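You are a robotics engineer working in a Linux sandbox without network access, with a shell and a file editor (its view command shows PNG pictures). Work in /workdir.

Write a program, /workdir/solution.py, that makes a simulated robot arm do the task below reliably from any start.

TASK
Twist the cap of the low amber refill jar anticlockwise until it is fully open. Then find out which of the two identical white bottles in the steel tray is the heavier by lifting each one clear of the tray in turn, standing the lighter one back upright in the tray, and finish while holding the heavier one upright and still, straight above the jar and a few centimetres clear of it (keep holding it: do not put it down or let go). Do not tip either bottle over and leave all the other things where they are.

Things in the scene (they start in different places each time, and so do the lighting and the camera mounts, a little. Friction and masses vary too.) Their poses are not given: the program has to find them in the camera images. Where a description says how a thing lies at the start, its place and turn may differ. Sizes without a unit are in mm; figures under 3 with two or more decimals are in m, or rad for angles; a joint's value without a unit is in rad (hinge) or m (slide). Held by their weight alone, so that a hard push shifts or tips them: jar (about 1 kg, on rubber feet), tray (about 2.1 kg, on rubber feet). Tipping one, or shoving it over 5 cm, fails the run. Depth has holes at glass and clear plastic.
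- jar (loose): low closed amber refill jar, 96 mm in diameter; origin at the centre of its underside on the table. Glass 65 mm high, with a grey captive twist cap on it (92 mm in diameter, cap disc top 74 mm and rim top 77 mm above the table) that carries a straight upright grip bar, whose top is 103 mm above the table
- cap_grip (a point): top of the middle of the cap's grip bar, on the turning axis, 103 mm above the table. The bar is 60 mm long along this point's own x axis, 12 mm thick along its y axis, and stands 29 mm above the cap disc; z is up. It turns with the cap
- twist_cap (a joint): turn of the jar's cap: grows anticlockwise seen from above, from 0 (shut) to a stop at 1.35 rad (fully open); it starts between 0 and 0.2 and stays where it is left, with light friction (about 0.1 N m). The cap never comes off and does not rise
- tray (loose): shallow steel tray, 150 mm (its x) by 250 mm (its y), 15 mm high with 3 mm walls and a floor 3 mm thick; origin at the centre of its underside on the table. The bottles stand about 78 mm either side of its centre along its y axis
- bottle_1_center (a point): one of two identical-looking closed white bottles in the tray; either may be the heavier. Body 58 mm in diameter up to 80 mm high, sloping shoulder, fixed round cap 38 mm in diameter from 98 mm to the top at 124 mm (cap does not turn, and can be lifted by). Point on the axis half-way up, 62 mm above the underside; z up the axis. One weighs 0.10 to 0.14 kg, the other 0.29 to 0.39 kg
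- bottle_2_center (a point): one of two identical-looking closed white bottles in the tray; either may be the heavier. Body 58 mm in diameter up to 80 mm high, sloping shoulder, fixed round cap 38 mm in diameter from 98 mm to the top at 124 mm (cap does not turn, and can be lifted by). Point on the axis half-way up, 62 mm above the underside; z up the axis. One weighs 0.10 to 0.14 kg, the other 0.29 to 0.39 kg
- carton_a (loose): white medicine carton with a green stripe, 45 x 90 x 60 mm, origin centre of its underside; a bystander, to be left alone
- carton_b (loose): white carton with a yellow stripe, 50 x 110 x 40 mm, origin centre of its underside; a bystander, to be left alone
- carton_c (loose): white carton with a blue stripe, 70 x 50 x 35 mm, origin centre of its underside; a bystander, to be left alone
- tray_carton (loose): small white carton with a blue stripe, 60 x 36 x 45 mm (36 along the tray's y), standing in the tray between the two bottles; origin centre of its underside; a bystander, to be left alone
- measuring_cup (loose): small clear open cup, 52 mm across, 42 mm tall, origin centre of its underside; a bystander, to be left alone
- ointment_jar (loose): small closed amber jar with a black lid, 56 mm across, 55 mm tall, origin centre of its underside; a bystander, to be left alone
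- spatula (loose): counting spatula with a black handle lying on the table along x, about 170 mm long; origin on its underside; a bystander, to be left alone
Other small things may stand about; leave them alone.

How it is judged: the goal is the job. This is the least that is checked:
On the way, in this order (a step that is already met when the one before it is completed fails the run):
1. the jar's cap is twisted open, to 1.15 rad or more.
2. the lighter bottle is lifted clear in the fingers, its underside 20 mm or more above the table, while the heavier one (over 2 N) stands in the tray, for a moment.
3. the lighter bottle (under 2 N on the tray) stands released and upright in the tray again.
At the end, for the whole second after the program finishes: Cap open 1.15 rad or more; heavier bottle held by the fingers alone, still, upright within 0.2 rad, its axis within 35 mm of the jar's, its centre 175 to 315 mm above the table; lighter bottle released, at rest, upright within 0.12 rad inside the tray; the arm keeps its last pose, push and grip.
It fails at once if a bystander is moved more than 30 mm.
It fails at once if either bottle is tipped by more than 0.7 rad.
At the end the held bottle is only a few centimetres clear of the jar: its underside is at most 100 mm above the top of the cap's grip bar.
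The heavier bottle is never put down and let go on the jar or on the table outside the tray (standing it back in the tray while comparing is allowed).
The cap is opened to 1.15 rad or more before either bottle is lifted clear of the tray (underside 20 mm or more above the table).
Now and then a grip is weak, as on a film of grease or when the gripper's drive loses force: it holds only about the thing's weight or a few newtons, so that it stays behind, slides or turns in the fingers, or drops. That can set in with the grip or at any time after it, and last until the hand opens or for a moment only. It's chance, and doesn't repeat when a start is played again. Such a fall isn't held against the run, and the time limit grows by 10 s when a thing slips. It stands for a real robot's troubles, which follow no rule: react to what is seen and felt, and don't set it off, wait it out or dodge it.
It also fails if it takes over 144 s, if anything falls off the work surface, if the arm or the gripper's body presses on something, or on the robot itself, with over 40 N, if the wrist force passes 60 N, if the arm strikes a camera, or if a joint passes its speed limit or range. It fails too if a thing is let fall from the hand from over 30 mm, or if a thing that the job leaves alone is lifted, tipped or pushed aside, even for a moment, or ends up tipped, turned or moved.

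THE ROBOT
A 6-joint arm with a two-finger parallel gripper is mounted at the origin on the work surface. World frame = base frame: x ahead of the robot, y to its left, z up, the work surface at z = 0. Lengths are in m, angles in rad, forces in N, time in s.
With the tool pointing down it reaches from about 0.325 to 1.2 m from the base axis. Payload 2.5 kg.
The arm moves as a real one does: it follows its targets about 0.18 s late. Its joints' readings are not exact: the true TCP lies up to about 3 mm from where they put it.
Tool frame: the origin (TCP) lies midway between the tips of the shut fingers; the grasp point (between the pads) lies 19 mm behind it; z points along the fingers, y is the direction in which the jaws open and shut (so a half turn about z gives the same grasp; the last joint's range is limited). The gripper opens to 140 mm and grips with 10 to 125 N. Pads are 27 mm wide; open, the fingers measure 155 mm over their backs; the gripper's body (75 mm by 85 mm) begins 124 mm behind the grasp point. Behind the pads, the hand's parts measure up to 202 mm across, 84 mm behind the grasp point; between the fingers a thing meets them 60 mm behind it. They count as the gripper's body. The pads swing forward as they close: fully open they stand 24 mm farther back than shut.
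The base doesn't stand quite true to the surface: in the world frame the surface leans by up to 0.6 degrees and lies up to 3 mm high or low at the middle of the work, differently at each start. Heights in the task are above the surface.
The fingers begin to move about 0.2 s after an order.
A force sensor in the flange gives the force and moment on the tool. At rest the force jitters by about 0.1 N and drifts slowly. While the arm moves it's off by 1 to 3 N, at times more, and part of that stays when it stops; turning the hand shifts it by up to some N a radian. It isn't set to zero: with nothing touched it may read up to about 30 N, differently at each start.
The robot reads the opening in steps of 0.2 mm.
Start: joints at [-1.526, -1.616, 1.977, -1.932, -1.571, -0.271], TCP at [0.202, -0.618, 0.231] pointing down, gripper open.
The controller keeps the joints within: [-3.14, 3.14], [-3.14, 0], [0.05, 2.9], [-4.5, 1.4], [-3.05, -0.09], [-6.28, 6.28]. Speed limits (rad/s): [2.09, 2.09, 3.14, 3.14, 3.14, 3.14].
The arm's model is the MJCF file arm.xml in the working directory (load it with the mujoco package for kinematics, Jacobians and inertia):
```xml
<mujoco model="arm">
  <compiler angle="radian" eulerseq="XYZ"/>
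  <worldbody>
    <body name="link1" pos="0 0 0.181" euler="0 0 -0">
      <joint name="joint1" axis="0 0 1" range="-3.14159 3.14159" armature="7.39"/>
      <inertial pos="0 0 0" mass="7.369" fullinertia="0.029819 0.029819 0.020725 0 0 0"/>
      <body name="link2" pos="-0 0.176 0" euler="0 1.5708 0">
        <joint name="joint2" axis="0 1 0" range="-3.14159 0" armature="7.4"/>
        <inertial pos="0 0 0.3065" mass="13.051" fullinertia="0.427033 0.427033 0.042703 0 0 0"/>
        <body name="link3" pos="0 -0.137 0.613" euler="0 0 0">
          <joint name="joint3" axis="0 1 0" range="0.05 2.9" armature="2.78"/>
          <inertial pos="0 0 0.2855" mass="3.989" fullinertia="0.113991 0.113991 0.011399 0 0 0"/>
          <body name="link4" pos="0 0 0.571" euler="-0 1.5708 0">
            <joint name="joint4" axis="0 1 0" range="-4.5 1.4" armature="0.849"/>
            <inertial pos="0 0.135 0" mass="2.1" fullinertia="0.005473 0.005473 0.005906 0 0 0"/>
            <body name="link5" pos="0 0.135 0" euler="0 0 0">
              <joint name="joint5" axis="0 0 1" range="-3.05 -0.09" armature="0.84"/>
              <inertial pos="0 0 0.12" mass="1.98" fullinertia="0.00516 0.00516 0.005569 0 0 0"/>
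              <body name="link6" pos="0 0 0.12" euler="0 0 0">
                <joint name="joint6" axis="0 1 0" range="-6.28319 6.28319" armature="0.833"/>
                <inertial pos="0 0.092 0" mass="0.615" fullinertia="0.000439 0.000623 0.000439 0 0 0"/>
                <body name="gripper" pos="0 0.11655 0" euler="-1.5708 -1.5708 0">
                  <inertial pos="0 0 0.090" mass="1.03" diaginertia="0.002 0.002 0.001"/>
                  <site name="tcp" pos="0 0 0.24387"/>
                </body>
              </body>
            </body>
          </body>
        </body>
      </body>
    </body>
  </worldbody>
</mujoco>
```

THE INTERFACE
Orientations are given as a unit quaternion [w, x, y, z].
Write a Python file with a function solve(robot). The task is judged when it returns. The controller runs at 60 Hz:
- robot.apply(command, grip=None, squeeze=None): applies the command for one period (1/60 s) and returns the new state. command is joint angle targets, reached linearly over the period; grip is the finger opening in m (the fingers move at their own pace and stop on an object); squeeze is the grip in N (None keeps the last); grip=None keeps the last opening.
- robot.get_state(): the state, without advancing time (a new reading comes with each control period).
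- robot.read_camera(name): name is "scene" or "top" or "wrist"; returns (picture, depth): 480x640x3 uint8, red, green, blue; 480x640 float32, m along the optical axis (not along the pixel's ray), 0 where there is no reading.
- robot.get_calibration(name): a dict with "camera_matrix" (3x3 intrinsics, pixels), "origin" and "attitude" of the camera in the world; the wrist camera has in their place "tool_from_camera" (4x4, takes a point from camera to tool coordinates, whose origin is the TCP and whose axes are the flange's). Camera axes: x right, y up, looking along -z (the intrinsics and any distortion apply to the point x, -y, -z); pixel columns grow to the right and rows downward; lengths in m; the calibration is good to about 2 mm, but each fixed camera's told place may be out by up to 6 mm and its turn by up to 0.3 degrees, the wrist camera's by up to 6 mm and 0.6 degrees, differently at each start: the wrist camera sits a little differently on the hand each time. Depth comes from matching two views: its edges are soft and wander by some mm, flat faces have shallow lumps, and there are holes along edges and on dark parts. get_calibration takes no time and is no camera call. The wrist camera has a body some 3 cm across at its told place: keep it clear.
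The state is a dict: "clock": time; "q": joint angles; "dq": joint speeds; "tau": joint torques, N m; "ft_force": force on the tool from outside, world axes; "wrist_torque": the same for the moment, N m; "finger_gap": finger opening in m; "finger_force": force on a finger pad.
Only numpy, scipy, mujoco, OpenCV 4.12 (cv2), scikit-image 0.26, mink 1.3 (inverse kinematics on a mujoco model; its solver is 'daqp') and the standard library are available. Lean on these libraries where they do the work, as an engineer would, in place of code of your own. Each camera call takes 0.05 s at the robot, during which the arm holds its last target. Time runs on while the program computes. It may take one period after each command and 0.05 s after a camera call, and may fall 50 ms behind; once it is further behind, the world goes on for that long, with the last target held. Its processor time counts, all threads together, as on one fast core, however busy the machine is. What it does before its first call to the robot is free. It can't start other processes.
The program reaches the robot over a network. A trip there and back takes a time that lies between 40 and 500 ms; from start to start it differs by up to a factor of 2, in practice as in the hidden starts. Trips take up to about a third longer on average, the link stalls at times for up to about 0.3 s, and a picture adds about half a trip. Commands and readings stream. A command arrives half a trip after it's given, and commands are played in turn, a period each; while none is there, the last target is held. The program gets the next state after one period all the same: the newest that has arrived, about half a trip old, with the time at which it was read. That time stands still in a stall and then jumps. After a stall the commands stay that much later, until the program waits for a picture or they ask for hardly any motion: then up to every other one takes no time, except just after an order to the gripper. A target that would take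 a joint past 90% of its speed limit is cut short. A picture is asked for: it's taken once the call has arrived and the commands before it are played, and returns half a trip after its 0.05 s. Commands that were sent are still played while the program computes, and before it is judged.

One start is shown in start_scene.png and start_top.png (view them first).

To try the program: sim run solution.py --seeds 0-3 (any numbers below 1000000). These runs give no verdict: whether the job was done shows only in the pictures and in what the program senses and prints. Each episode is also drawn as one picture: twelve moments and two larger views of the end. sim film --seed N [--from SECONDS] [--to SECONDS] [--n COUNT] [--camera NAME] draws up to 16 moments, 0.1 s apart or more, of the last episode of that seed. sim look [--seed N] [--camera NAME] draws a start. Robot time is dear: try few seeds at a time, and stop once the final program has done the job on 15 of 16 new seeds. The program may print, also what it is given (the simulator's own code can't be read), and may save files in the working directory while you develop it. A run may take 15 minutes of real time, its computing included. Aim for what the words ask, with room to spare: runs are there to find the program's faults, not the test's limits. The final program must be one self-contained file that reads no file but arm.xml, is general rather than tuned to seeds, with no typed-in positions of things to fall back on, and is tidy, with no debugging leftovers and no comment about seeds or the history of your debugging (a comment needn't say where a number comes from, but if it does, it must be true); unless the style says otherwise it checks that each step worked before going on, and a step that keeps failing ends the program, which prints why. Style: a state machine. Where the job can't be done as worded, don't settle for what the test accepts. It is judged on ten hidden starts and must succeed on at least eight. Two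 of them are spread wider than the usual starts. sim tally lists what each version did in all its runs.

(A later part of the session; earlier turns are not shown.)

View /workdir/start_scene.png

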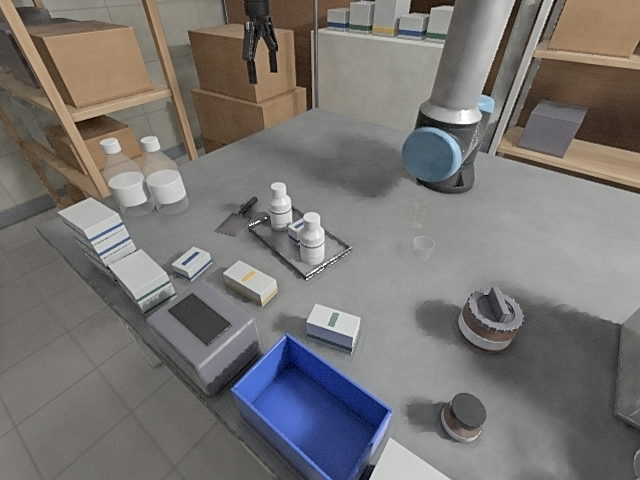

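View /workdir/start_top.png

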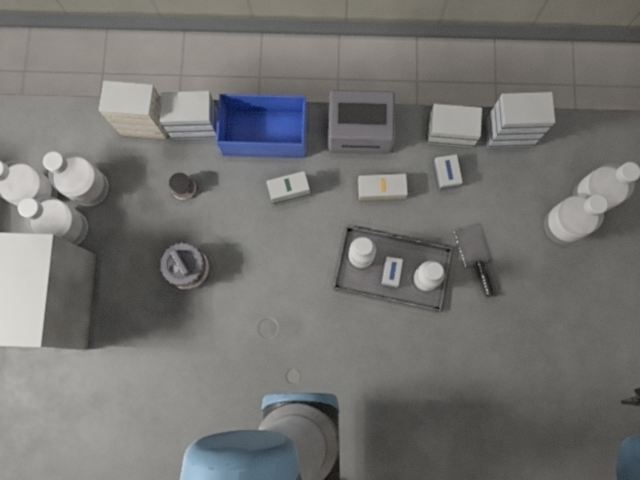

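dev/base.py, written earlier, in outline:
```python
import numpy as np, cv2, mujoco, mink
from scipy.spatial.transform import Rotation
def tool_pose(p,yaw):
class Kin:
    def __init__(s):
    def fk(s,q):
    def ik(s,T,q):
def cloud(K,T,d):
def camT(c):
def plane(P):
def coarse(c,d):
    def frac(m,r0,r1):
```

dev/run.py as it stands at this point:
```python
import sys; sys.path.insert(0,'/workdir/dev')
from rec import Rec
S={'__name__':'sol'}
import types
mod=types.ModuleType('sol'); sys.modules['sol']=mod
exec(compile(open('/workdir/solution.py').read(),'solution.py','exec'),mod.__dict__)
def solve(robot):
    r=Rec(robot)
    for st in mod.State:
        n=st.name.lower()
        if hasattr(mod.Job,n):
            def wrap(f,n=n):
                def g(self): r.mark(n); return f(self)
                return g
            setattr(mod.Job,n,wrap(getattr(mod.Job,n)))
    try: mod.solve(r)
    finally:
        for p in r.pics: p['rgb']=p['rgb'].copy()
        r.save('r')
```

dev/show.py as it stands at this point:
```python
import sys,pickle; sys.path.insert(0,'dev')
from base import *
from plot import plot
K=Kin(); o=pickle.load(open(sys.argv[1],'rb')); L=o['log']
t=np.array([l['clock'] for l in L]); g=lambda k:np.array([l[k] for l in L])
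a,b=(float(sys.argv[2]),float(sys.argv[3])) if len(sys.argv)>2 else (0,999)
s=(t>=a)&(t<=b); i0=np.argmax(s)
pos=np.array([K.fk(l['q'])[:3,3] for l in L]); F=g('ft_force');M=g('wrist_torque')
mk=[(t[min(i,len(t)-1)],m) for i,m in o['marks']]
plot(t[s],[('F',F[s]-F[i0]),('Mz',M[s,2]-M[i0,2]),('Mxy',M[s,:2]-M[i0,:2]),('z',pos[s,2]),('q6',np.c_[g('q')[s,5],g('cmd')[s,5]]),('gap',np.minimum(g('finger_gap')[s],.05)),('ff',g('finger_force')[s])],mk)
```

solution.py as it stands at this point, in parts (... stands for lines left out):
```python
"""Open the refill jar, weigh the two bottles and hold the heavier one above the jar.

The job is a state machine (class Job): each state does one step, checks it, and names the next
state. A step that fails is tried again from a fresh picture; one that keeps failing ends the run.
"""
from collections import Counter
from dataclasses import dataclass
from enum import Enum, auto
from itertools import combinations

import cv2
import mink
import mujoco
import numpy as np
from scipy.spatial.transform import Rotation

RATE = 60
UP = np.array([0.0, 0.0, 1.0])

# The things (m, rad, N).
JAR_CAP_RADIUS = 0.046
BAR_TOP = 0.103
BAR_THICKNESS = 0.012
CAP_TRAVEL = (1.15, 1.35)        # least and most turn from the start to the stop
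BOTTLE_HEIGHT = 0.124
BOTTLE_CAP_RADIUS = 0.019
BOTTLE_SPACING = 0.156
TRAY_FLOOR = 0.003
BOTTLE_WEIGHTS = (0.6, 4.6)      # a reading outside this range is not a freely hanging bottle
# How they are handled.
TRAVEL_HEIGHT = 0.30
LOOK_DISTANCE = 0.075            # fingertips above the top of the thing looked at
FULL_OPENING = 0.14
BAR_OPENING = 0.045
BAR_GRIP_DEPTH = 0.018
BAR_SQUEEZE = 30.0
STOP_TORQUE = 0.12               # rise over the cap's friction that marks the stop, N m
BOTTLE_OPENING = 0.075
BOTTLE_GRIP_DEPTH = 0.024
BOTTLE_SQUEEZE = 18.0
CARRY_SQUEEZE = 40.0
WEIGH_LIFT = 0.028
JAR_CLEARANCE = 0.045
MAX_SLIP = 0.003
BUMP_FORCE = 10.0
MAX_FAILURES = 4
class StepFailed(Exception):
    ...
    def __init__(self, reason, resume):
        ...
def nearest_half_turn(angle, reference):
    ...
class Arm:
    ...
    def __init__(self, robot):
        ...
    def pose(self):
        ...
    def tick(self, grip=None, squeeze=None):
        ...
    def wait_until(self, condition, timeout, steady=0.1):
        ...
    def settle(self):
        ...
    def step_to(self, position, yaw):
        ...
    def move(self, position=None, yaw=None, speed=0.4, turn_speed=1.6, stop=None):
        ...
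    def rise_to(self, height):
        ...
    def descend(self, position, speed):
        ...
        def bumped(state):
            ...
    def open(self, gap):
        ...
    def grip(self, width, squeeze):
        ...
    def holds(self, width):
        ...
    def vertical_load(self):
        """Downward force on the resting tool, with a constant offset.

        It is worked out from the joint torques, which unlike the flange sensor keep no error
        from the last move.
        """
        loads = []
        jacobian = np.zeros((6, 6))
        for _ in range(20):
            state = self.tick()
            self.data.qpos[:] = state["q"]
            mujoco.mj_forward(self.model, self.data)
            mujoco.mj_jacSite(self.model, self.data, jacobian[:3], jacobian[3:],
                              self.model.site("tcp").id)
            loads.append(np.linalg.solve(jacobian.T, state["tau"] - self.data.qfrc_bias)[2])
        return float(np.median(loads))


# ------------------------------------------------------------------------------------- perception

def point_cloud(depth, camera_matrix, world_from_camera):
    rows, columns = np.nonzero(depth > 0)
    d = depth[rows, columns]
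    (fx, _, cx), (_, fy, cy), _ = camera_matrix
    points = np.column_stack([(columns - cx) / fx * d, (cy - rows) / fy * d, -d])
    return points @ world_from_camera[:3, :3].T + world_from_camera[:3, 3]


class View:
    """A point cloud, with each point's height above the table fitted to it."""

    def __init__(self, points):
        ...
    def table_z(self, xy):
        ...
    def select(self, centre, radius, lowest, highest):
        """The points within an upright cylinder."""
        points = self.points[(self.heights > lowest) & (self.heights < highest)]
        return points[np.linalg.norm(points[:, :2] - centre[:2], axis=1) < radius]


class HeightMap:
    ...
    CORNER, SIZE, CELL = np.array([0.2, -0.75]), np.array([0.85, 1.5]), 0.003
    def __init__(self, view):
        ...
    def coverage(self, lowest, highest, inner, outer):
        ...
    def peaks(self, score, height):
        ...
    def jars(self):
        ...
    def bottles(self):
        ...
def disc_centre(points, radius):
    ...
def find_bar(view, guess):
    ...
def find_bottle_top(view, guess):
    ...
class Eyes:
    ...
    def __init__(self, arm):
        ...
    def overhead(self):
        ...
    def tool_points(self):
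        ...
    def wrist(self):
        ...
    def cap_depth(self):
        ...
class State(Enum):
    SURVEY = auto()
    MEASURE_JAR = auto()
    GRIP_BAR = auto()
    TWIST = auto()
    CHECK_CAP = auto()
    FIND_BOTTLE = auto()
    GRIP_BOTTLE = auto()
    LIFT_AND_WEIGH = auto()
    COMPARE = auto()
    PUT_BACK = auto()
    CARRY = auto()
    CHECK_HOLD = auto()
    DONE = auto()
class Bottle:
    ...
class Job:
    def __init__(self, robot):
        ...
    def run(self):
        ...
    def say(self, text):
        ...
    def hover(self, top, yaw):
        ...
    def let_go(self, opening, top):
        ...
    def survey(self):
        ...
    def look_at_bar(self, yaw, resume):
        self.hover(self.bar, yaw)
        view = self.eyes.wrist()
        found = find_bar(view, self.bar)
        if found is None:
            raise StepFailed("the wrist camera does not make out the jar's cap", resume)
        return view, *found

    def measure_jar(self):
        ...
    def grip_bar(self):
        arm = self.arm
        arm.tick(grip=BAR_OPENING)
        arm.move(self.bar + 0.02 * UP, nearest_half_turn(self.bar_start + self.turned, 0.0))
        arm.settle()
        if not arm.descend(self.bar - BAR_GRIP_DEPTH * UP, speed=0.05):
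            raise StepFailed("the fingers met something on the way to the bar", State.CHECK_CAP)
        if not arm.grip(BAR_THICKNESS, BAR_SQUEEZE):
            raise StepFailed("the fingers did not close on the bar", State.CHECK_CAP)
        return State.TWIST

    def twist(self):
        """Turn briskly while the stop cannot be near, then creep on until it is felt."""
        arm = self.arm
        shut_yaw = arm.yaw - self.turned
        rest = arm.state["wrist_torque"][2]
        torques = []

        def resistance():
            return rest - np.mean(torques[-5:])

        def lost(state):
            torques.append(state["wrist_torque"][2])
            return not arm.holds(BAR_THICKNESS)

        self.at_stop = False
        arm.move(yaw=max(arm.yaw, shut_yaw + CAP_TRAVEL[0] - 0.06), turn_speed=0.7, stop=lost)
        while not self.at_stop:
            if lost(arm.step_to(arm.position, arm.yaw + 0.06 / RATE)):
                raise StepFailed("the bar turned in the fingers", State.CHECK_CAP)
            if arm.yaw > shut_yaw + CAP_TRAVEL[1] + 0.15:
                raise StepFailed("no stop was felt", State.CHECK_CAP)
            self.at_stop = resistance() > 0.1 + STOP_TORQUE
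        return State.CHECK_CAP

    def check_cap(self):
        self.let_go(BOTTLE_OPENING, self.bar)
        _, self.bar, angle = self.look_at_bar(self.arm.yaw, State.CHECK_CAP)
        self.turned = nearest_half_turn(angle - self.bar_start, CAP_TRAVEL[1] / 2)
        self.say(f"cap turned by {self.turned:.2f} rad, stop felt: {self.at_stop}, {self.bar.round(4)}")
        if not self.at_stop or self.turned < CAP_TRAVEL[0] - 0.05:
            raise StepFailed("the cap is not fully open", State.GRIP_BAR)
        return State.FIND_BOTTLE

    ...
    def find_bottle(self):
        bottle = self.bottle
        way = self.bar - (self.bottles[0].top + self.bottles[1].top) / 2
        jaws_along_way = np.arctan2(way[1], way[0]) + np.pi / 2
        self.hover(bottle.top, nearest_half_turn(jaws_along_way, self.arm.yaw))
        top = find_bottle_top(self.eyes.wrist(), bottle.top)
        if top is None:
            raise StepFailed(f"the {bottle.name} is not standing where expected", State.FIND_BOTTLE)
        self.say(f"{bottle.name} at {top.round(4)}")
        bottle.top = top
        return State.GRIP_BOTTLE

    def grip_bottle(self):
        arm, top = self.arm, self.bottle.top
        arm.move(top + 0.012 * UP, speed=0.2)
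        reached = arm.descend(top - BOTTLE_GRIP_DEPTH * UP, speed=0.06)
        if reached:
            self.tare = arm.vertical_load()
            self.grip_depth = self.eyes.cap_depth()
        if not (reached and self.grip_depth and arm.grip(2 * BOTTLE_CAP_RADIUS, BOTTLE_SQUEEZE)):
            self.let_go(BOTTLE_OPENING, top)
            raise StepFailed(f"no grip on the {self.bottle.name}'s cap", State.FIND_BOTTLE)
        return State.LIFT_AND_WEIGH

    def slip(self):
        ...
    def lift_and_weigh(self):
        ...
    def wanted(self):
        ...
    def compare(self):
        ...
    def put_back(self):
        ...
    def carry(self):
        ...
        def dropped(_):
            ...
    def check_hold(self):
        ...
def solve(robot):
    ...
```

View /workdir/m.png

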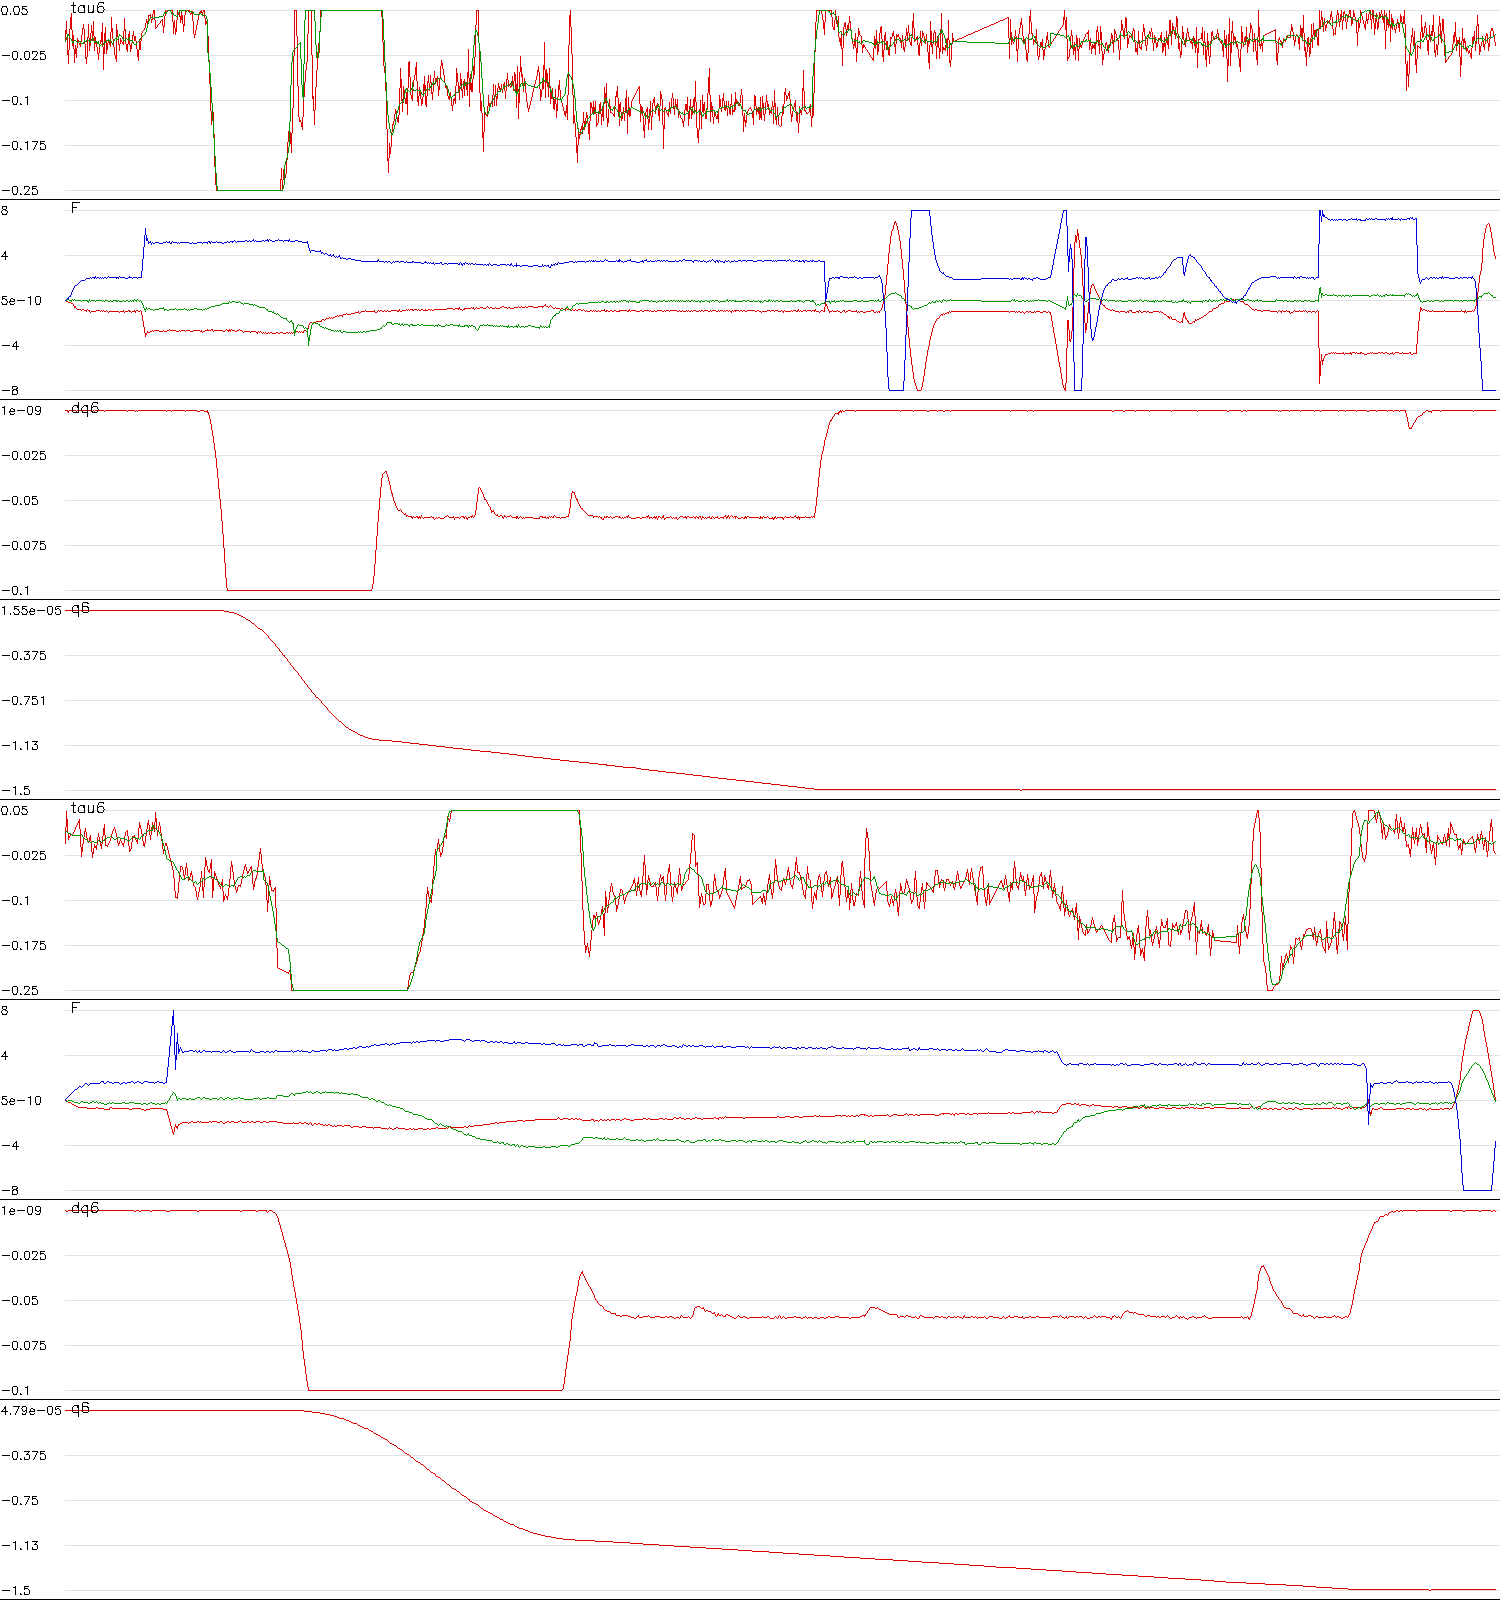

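```bash
cd /workdir; cat > dev/t5.py <<'E'
import sys,pickle; sys.path.insert(0,'dev')
from base import *
np.set_printoptions(precision=4,suppress=True,linewidth=160)
K=Kin()
m=mujoco.MjModel.from_xml_path('arm.xml'); d=mujoco.MjData(m)
def W(l):
    d.qpos[:]=l['q']; d.qvel[:]=0; mujoco.mj_forward(m,d); J=np.zeros((6,6)); mujoco.mj_jacSite(m,d,J[:3],J[3:],0)
    return np.linalg.solve(J.T,d.qfrc_bias-l['tau'])
o=pickle.load(open(f'data/r_354631.pkl','rb'))
for a,b in ((18.6,19.1),(19.3,19.8),(37.5,38),(38.4,39.0),(39.0,39.3)):
    L=[l for l in o['log'] if a<l['clock']<b]
    print(a,np.mean([W(l) for l in L],0),np.mean([K.fk(l['q'])[:3,3]-K.fk(l['cmd'])[:3,3] for l in L],0)*1000, np.mean([l['q']-l['cmd'] for l in L],0)*1e3,L[-1]['finger_gap'])
E
python dev/t5.py
```

```text
18.6 [-1.1612 -0.1029  0.4649  0.025  -0.3428  0.0001] [0.0012 0.0004 0.0029] [ 0.0009 -0.0032 -0.0018  0.0006 -0.0003 -0.0009] 0.045056
19.3 [-2.9329 -0.8538  3.6585  0.0486 -0.3501  0.04  ] [ 0.0443 -0.0509  0.1165] [-0.009  -0.1203 -0.0982  0.1031 -0.1206  0.6199] 0.01056
37.5 [-1.1719 -0.1017  0.4721  0.0357 -0.3422  0.0024] [-0.0015  0.0001 -0.0021] [-0.0001  0.0022  0.0011  0.0016  0.0002  0.0001] 0.045056
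38.4 [-4.8897  0.3708  5.6203  0.0155 -0.4131  0.0389] [-0.0518  0.0533  0.1197] [ 0.0604 -0.1997 -0.0571  0.2888  0.0399 -0.0147] 0.01056
39.0 [-4.8824  0.3772  5.6478  0.0223 -0.3967  0.0394] [-0.0509  0.0545  0.1218] [ 0.0607 -0.2024 -0.0579  0.2885  0.0432  1.983 ] 0.01056
```

```bash
cd /workdir; python - <<'E'
s=open('solution.py').read()
def rep(a,b):
    global s
    assert s.count(a)==1,a
    s=s.replace(a,b)
rep("from collections import Counter\n","from collections import Counter, deque\n")
rep("from scipy.spatial.transform","from scipy.spatial import KDTree\nfrom scipy.spatial.transform")
rep("""STOP_TORQUE = 0.12               # rise over the cap's friction that marks the stop, N m
""","""JAR_PRESS = 20.0                 # holds the jar on its feet, so that only the cap turns
STOP_TORQUE = 0.18               # N m; well over the cap's friction
CREEP_SPEED = 0.06               # rad/s
""")
rep('''        """The points within an upright cylinder."""
        points = self.points[(self.heights > lowest) & (self.heights < highest)]
        return points[np.linalg.norm(points[:, :2] - centre[:2], axis=1) < radius]
''','''        """The points within an upright cylinder, less the strays that depth edges leave."""
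        points = self.points[(self.heights > lowest) & (self.heights < highest)]
        points = points[np.linalg.norm(points[:, :2] - centre[:2], axis=1) < radius]
        distances, _ = KDTree(points).query(points, k=[10])
        return points[distances[:, 0] < 0.003]
''')
rep('''        return float(np.median(loads))
''','''        return float(np.median(loads))

    def press(self, force, tare):
        """Bear down on what is held. False if the force does not build up."""
        for _ in range(6):
            missing = force - (tare - self.vertical_load())
            if missing < 0.2 * force:
                return True
            self.move(self.position - missing / ARM_STIFFNESS * UP)
            self.settle()
        return False

    def twist_torque(self):
        """The torque with which the tool turns things anticlockwise, seen from above."""
        return -self.state["tau"][5]
''')
rep("UP = np.array([0.0, 0.0, 1.0])\n","UP = np.array([0.0, 0.0, 1.0])\nARM_STIFFNESS = 35e3             # N/m, roughly, at the tool\n")
rep('''        self.hover(self.bar, yaw)
        view''','''        self.arm.tick(grip=FULL_OPENING)
        self.hover(self.bar, yaw)
        self.arm.open(FULL_OPENING)
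        view''')
rep('''        if not arm.grip(BAR_THICKNESS, BAR_SQUEEZE):
            raise StepFailed("the fingers did not close on the bar", State.CHECK_CAP)
''','''        tare = arm.vertical_load()
        if not arm.grip(BAR_THICKNESS, BAR_SQUEEZE):
            raise StepFailed("the fingers did not close on the bar", State.CHECK_CAP)
        if not arm.press(JAR_PRESS, tare):
            raise StepFailed("the fingers slide down the bar", State.CHECK_CAP)
''')
a=s.index("        shut_yaw = arm.yaw"); b=s.index("    def check_cap")
s=s[:a]+'''        torques = deque([0.0] * 12, maxlen=12)

        def resisted(_):
            torques.append(arm.twist_torque())
            return np.median(torques) > STOP_TORQUE

        def forced_open(_):
            return not arm.holds(BAR_THICKNESS)

        free_turn = max(0.0, CAP_TRAVEL[0] - 0.06 - self.turned)
        arm.move(yaw=arm.yaw + free_turn, turn_speed=0.8, stop=forced_open)
        last_yaw = arm.yaw + CAP_TRAVEL[1] - CAP_TRAVEL[0] + 0.18
        while arm.yaw < last_yaw:
            state = arm.step_to(arm.position, arm.yaw + CREEP_SPEED / RATE)
            if forced_open(state):
                raise StepFailed("the bar turned in the fingers", State.CHECK_CAP)
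            if resisted(state):
                arm.settle()    # speeding up takes torque too; at the stop it stays at rest
                if [resisted(arm.tick()) for _ in range(torques.maxlen)][-1]:
                    self.at_stop = True
                    return State.CHECK_CAP
        raise StepFailed("no stop was felt", State.CHECK_CAP)

'''+s[b:]
rep("self.let_go(BOTTLE_OPENING, self.bar)","self.let_go(BAR_OPENING, self.bar)")
rep("        jaws_along_way = np.arctan2(way[1], way[0]) + np.pi / 2\n","        jaws_along_way = np.arctan2(way[1], way[0]) + np.pi / 2\n        self.arm.tick(grip=BOTTLE_OPENING)\n")
open('solution.py','w').write(s)
E
sim run dev/run.py --seeds 4-5
```

```text
seed 4: ran (73.49 s, 0.2 s of it while the program computed)
  peaks (forces smoothed over 0.04 s; joint_speed as a share of its limit): {'wrist_N': 22.58, 'joint_speed': 0.51}
  printed:
    [  11.8 s] jar at [0.612  0.1468 0.0979], bar at 2.88 rad
    [  35.2 s] cap turned by 1.30 rad, stop felt: True, [0.6129 0.1469 0.0981]
    [  39.4 s] near bottle at [ 0.4884 -0.0807  0.1234]
    [  48.5 s] 1.30 N slip 0.00017069634058539118
    [  48.5 s] near bottle weighs 1.30 N
    [  54.4 s] near bottle stands 0.2 mm from where it was
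    [  57.2 s] far bottle at [ 0.5138 -0.2353  0.1235]
    [  66.4 s] 3.34 N slip 0.00013670124280526497
    [  66.4 s] far bottle weighs 3.34 N
    [  71.7 s] slip 0.0003998117028332221
    [  71.7 s] done
    saved /workdir/data/r_354631.pkl
seed 5: ran (96.58 s, 0.41 s of it while the program computed)
  peaks (forces smoothed over 0.04 s; joint_speed as a share of its limit): {'wrist_N': 22.57, 'joint_speed': 0.51}
  printed:
    [  11.4 s] jar at [0.4984 0.2825 0.1006], bar at 2.72 rad
    [  33.8 s] cap turned by 1.40 rad, stop felt: True, [0.4993 0.2826 0.1006]
    [  37.5 s] near bottle at [ 0.6363 -0.0359  0.1219]
    [  45.1 s] 3.74 N slip 0.00020642963045994223
    [  45.1 s] near bottle weighs 3.74 N
    [  50.2 s] near bottle stands 0.1 mm from where it was
    [  52.6 s] far bottle at [ 0.595  -0.1877  0.1207]
    [  60.5 s] 1.10 N slip 0.00022273760085675387
    [  60.5 s] far bottle weighs 1.10 N
    [  65.6 s] far bottle stands 0.3 mm from where it was
    [  68.1 s] near bottle at [ 0.6361 -0.0357  0.1219]
    [  76.2 s] 3.70 N slip 0.003903604064818933
    [  76.2 s] LIFT_AND_WEIGH failed: the near bottle slipped
    [  81.2 s] near bottle stands 0.6 mm from where it was
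    [  82.5 s] near bottle at [ 0.636  -0.0359  0.1219]
    [  90.5 s] 3.75 N slip 0.00016887826055081434
    [  90.5 s] near bottle weighs 3.75 N
    [  94.9 s] slip 0.0003119921896435063
    [  94.9 s] done
    saved /workdir/data/r_333166.pkl
seed 4 drawn, picture: /workdir/pics/film_8_4.png
seed 5 drawn, picture: /workdir/pics/film_8_5.png
2 run
```

```bash
cd /workdir; python dev/show.py data/r_333166.pkl 14 33; cp m.png m2.png; python dev/show.py data/r_333166.pkl 68 95
```

View /workdir/m2.png

View /workdir/m.png

View /workdir/pics/film_8_5.png

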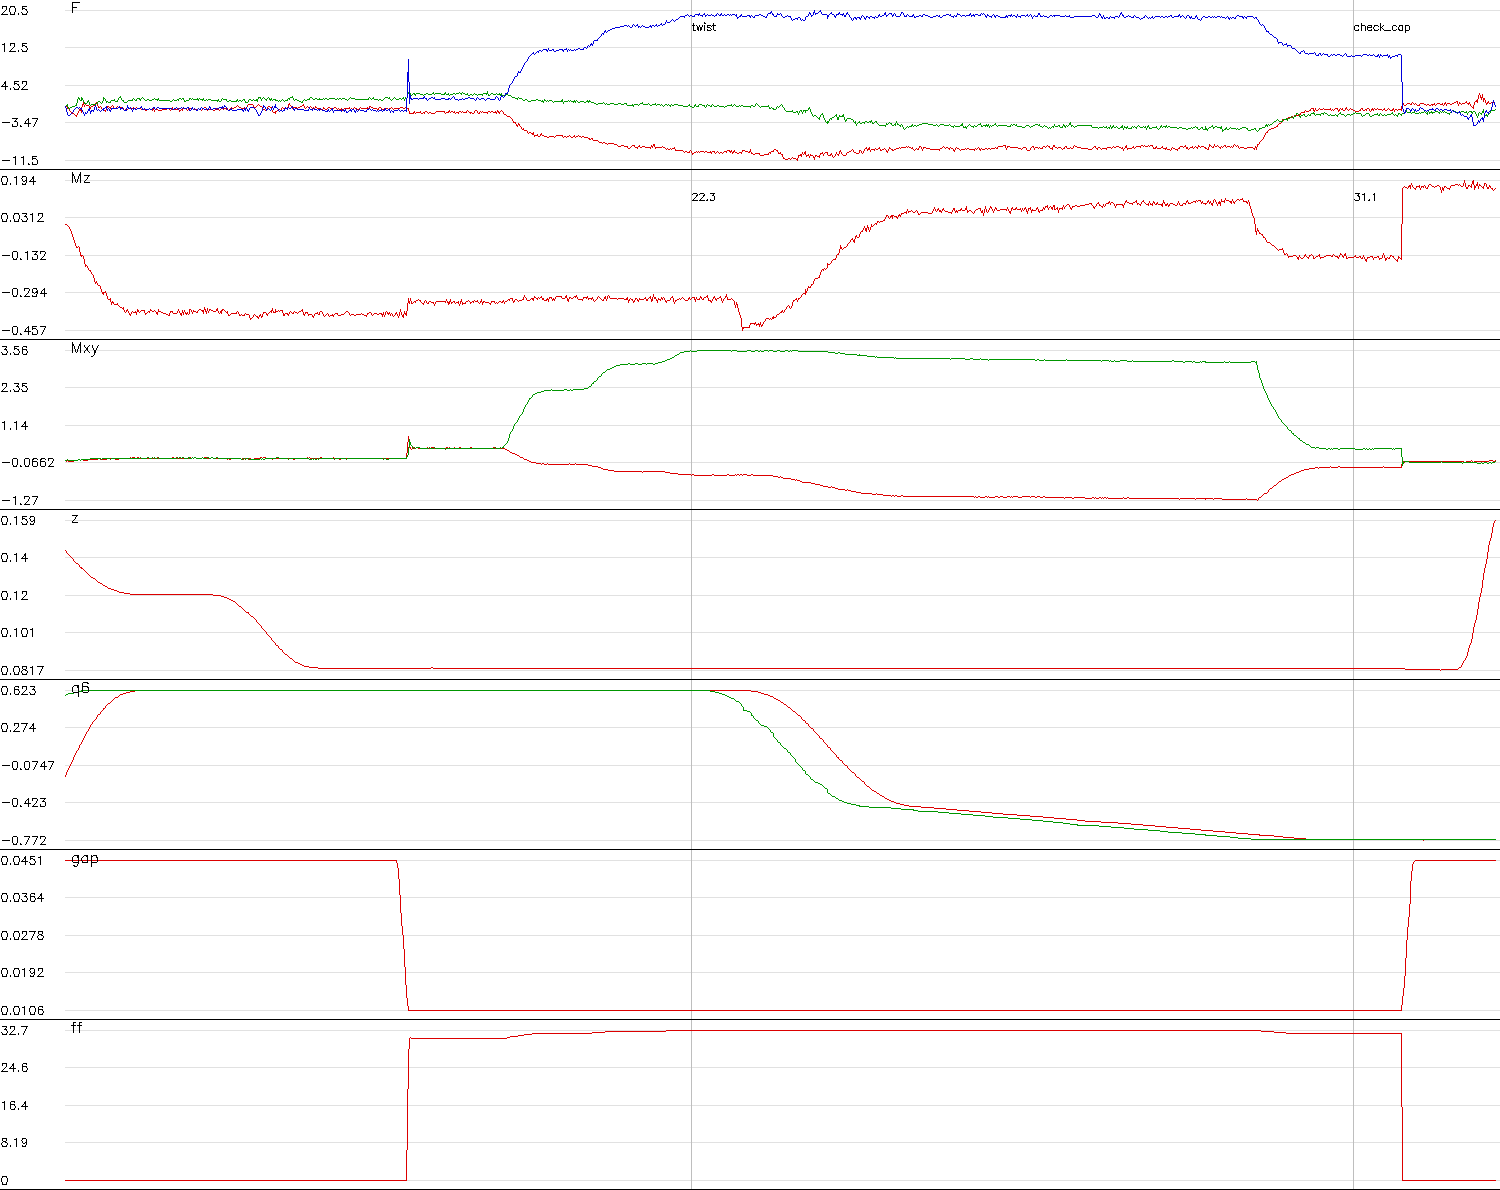

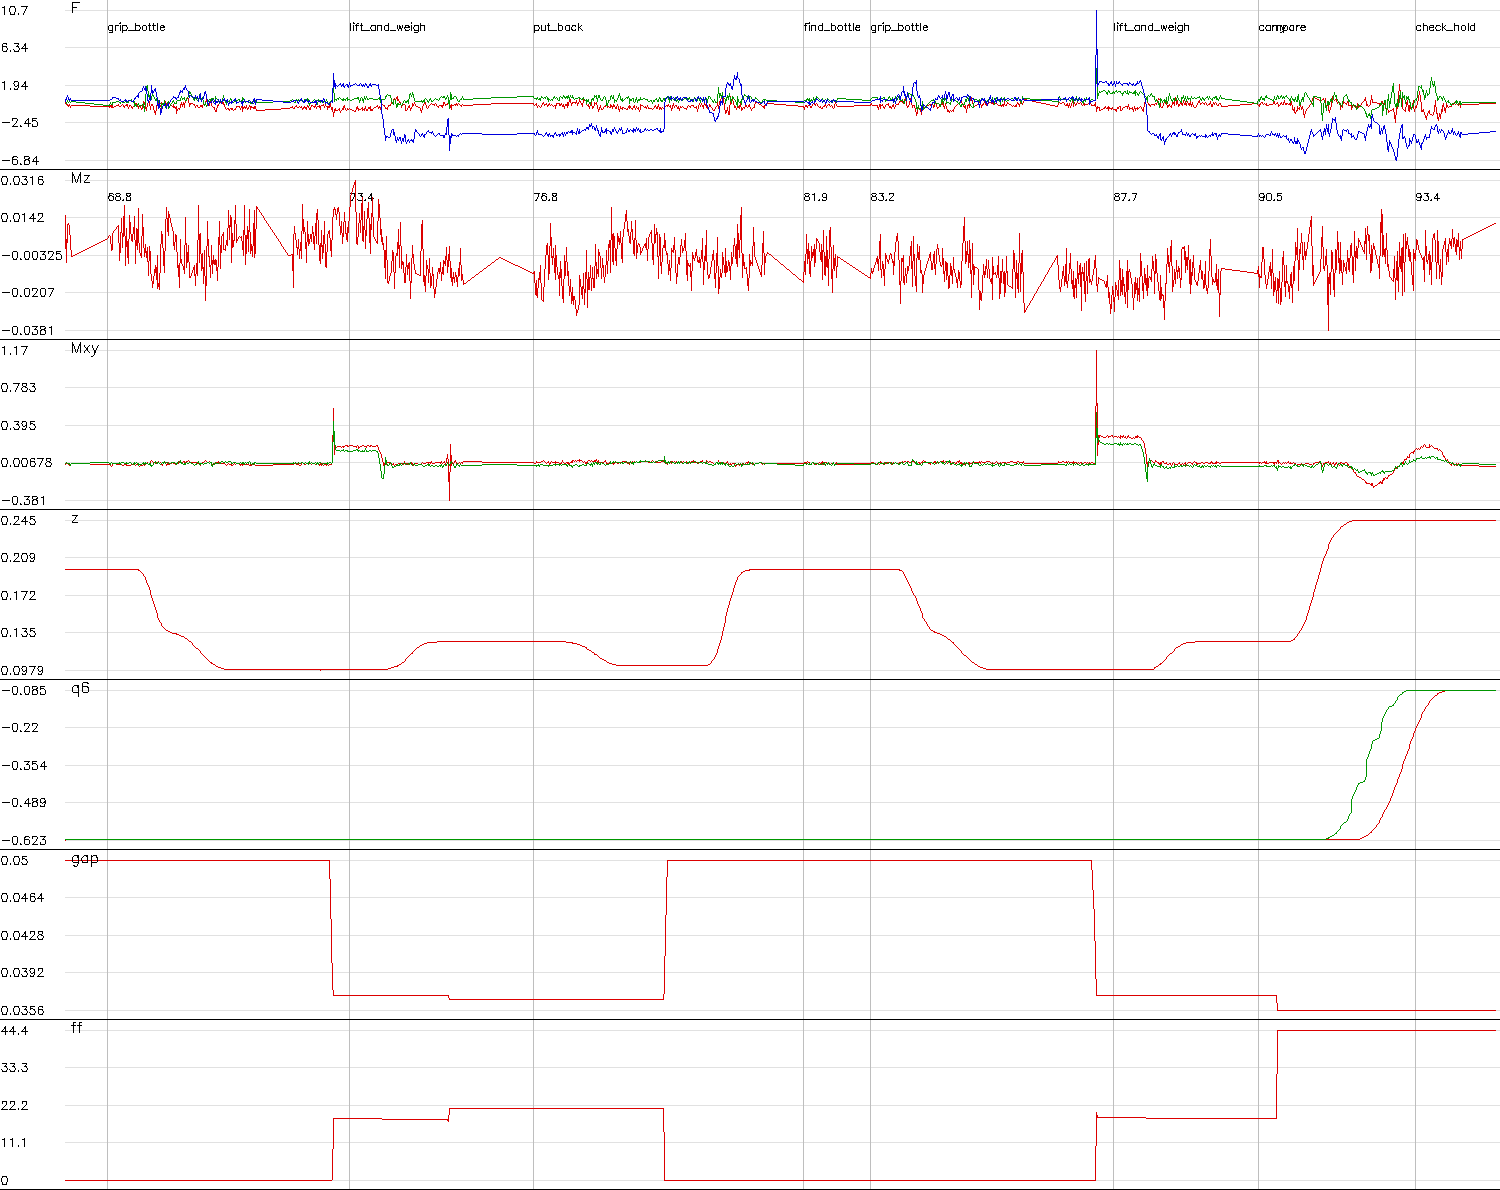

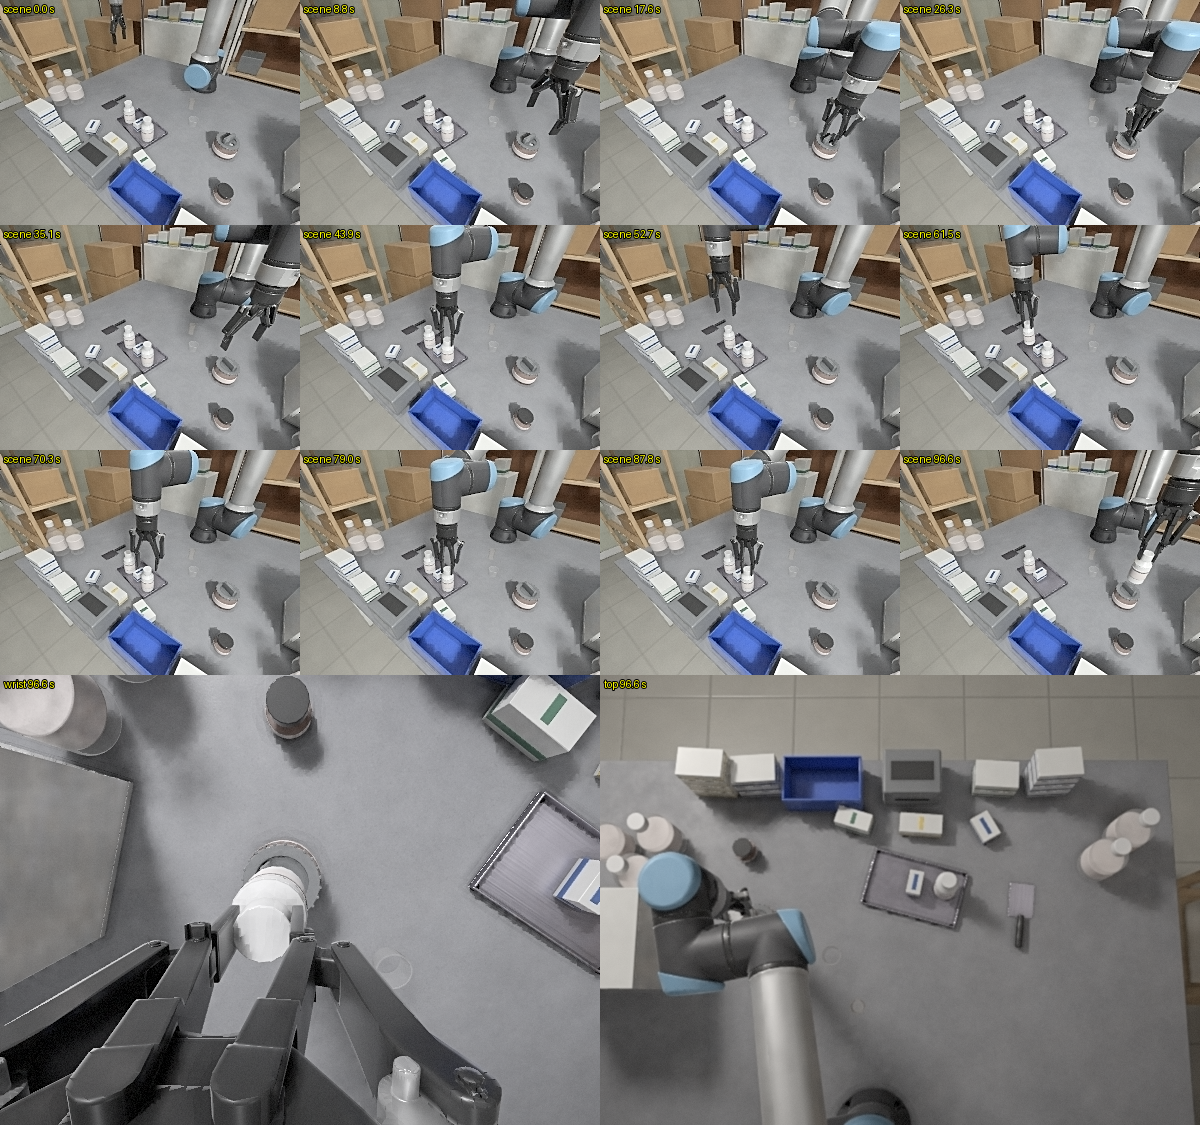

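```bash
cd /workdir; cat > dev/t6.py <<'E'
import sys,pickle; sys.path.insert(0,'dev'); sys.path.insert(0,'.')
from base import *
import solution as S
np.set_printoptions(precision=3,suppress=True,linewidth=160)
m=mujoco.MjModel.from_xml_path('arm.xml'); d=mujoco.MjData(m)
def W(l):
    d.qpos[:]=l['q']; d.qvel[:]=0; mujoco.mj_forward(m,d); J=np.zeros((6,6)); mujoco.mj_jacSite(m,d,J[:3],J[3:],0)
    return np.linalg.solve(J.T,d.qfrc_bias-l['tau'])
for f in sys.argv[1:]:
    o=pickle.load(open(f,'rb')); L=o['log']; mk=o['marks']
    for k,(i,n) in enumerate(mk):
        if n=='twist':
            j=mk[k+1][0]
            print('twist start',np.median([W(l) for l in L[i-15:i]],0),'run',np.median([l['tau'][5] for l in L[i+200:j-70]]).round(3),'end',np.median([W(l) for l in L[j-12:j]],0))
    for p in o['pics']:
        if p['name']!='wrist':continue
        Q=S.point_cloud(p['d'],p['cal']['camera_matrix'],p['cal']['tool_from_camera'])
        top=Q[(np.hypot(Q[:,0],Q[:,1])<.009)&(np.abs(Q[:,2])<.05)]
        if len(top)>50:
            top=top[np.abs(top[:,2]-np.median(top[:,2]))<.003]
            c=np.linalg.lstsq(np.c_[top[:,:2],np.ones(len(top))],top[:,2],rcond=None)[0]; print(round(p['st']['clock'],1),len(top),c[:2],round(c[2]*1000,1),p['st']['finger_gap'])
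E
python dev/t6.py data/r_354631.pkl data/r_333166.pkl
```

```text
twist start [-9.392  0.512 17.577  0.014 -0.314  0.03 ] run -0.102 end [-1.288 -0.18  11.241  0.023 -0.322 -0.218]
44.0 752 [-0.006  0.01 ] -24.4 0.074976
48.5 753 [0.003 0.003] -24.3 0.03696
49.4 754 [0.    0.002] -24.2 0.03696
61.9 749 [-0.013  0.004] -24.4 0.074976
66.4 760 [0.005 0.012] -24.2 0.03696
71.7 752 [-0.008  0.01 ] -24.0 0.035727999999999996
twist start [-9.275 -1.024 19.894 -0.175  0.023  0.032] run -0.083 end [-1.219 -0.139 11.645 -0.165 -0.01  -0.297]
41.6 749 [-0.003  0.001] -24.0 0.074976
45.1 756 [-0.    -0.003] -23.8 0.03696
45.7 748 [-0.003  0.004] -23.9 0.03696
56.8 756 [ 0.001 -0.004] -24.0 0.074976
60.5 752 [0.005 0.002] -23.8 0.03696
61.2 745 [-0.007  0.007] -23.8 0.03696
72.2 749 [0.01  0.008] -24.0 0.074976
76.2 727 [0.005 0.003] -20.1 0.036608
76.8 736 [-0.004  0.01 ] -20.1 0.036608
86.7 750 [-0.006 -0.002] -24.0 0.074976
90.4 748 [-0.005 -0.   ] -23.9 0.03696
94.9 753 [-0.002  0.022] -23.7 0.035552
```

```bash
cd /workdir; cat > dev/t7.py <<'E'
import sys,pickle; sys.path.insert(0,'dev'); sys.path.insert(0,'.')
from base import *
np.set_printoptions(precision=3,suppress=True,linewidth=160)
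m=mujoco.MjModel.from_xml_path('arm.xml'); d=mujoco.MjData(m)
def E(l):
    d.qpos[:]=l['q']; d.qvel[:]=0; mujoco.mj_forward(m,d); return l['tau']-d.qfrc_bias
for f in sys.argv[1:]:
    o=pickle.load(open(f,'rb')); L=o['log']; mk=o['marks']
    for k,(i,n) in enumerate(mk):
        if n in('twist','check_cap'):
            S=L[i-10:i]; e=np.mean([E(l) for l in S],0); dq=np.mean([l['cmd']-l['q'] for l in S],0); print(e,dq*1e3,(e/dq).round())
E
python dev/t7.py data/r_354631.pkl data/r_333166.pkl
```

```text
[-1.76  10.347  3.739 -1.05  -0.05   0.026] [-0.114  0.876  0.79  -0.765 -0.032  0.007] [15489. 11810.  4736.  1372.  1591.  3858.]
[ 0.142  6.991  5.766  1.166  0.054 -0.218] [ 0.021  0.467  0.999  0.495  0.011 -0.093] [ 6837. 14971.  5774.  2357.  5174.  2334.]
[-2.15   9.926  4.674 -1.052 -0.189  0.031] [-0.139  0.728  0.797 -0.489 -0.074  0.015] [15518. 13626.  5866.  2150.  2545.  2008.]
[ 0.033  6.217  5.759  0.93   0.086 -0.302] [ 0.018  0.442  0.962  0.394  0.05  -0.157] [ 1827. 14055.  5986.  2364.  1733.  1927.]
```

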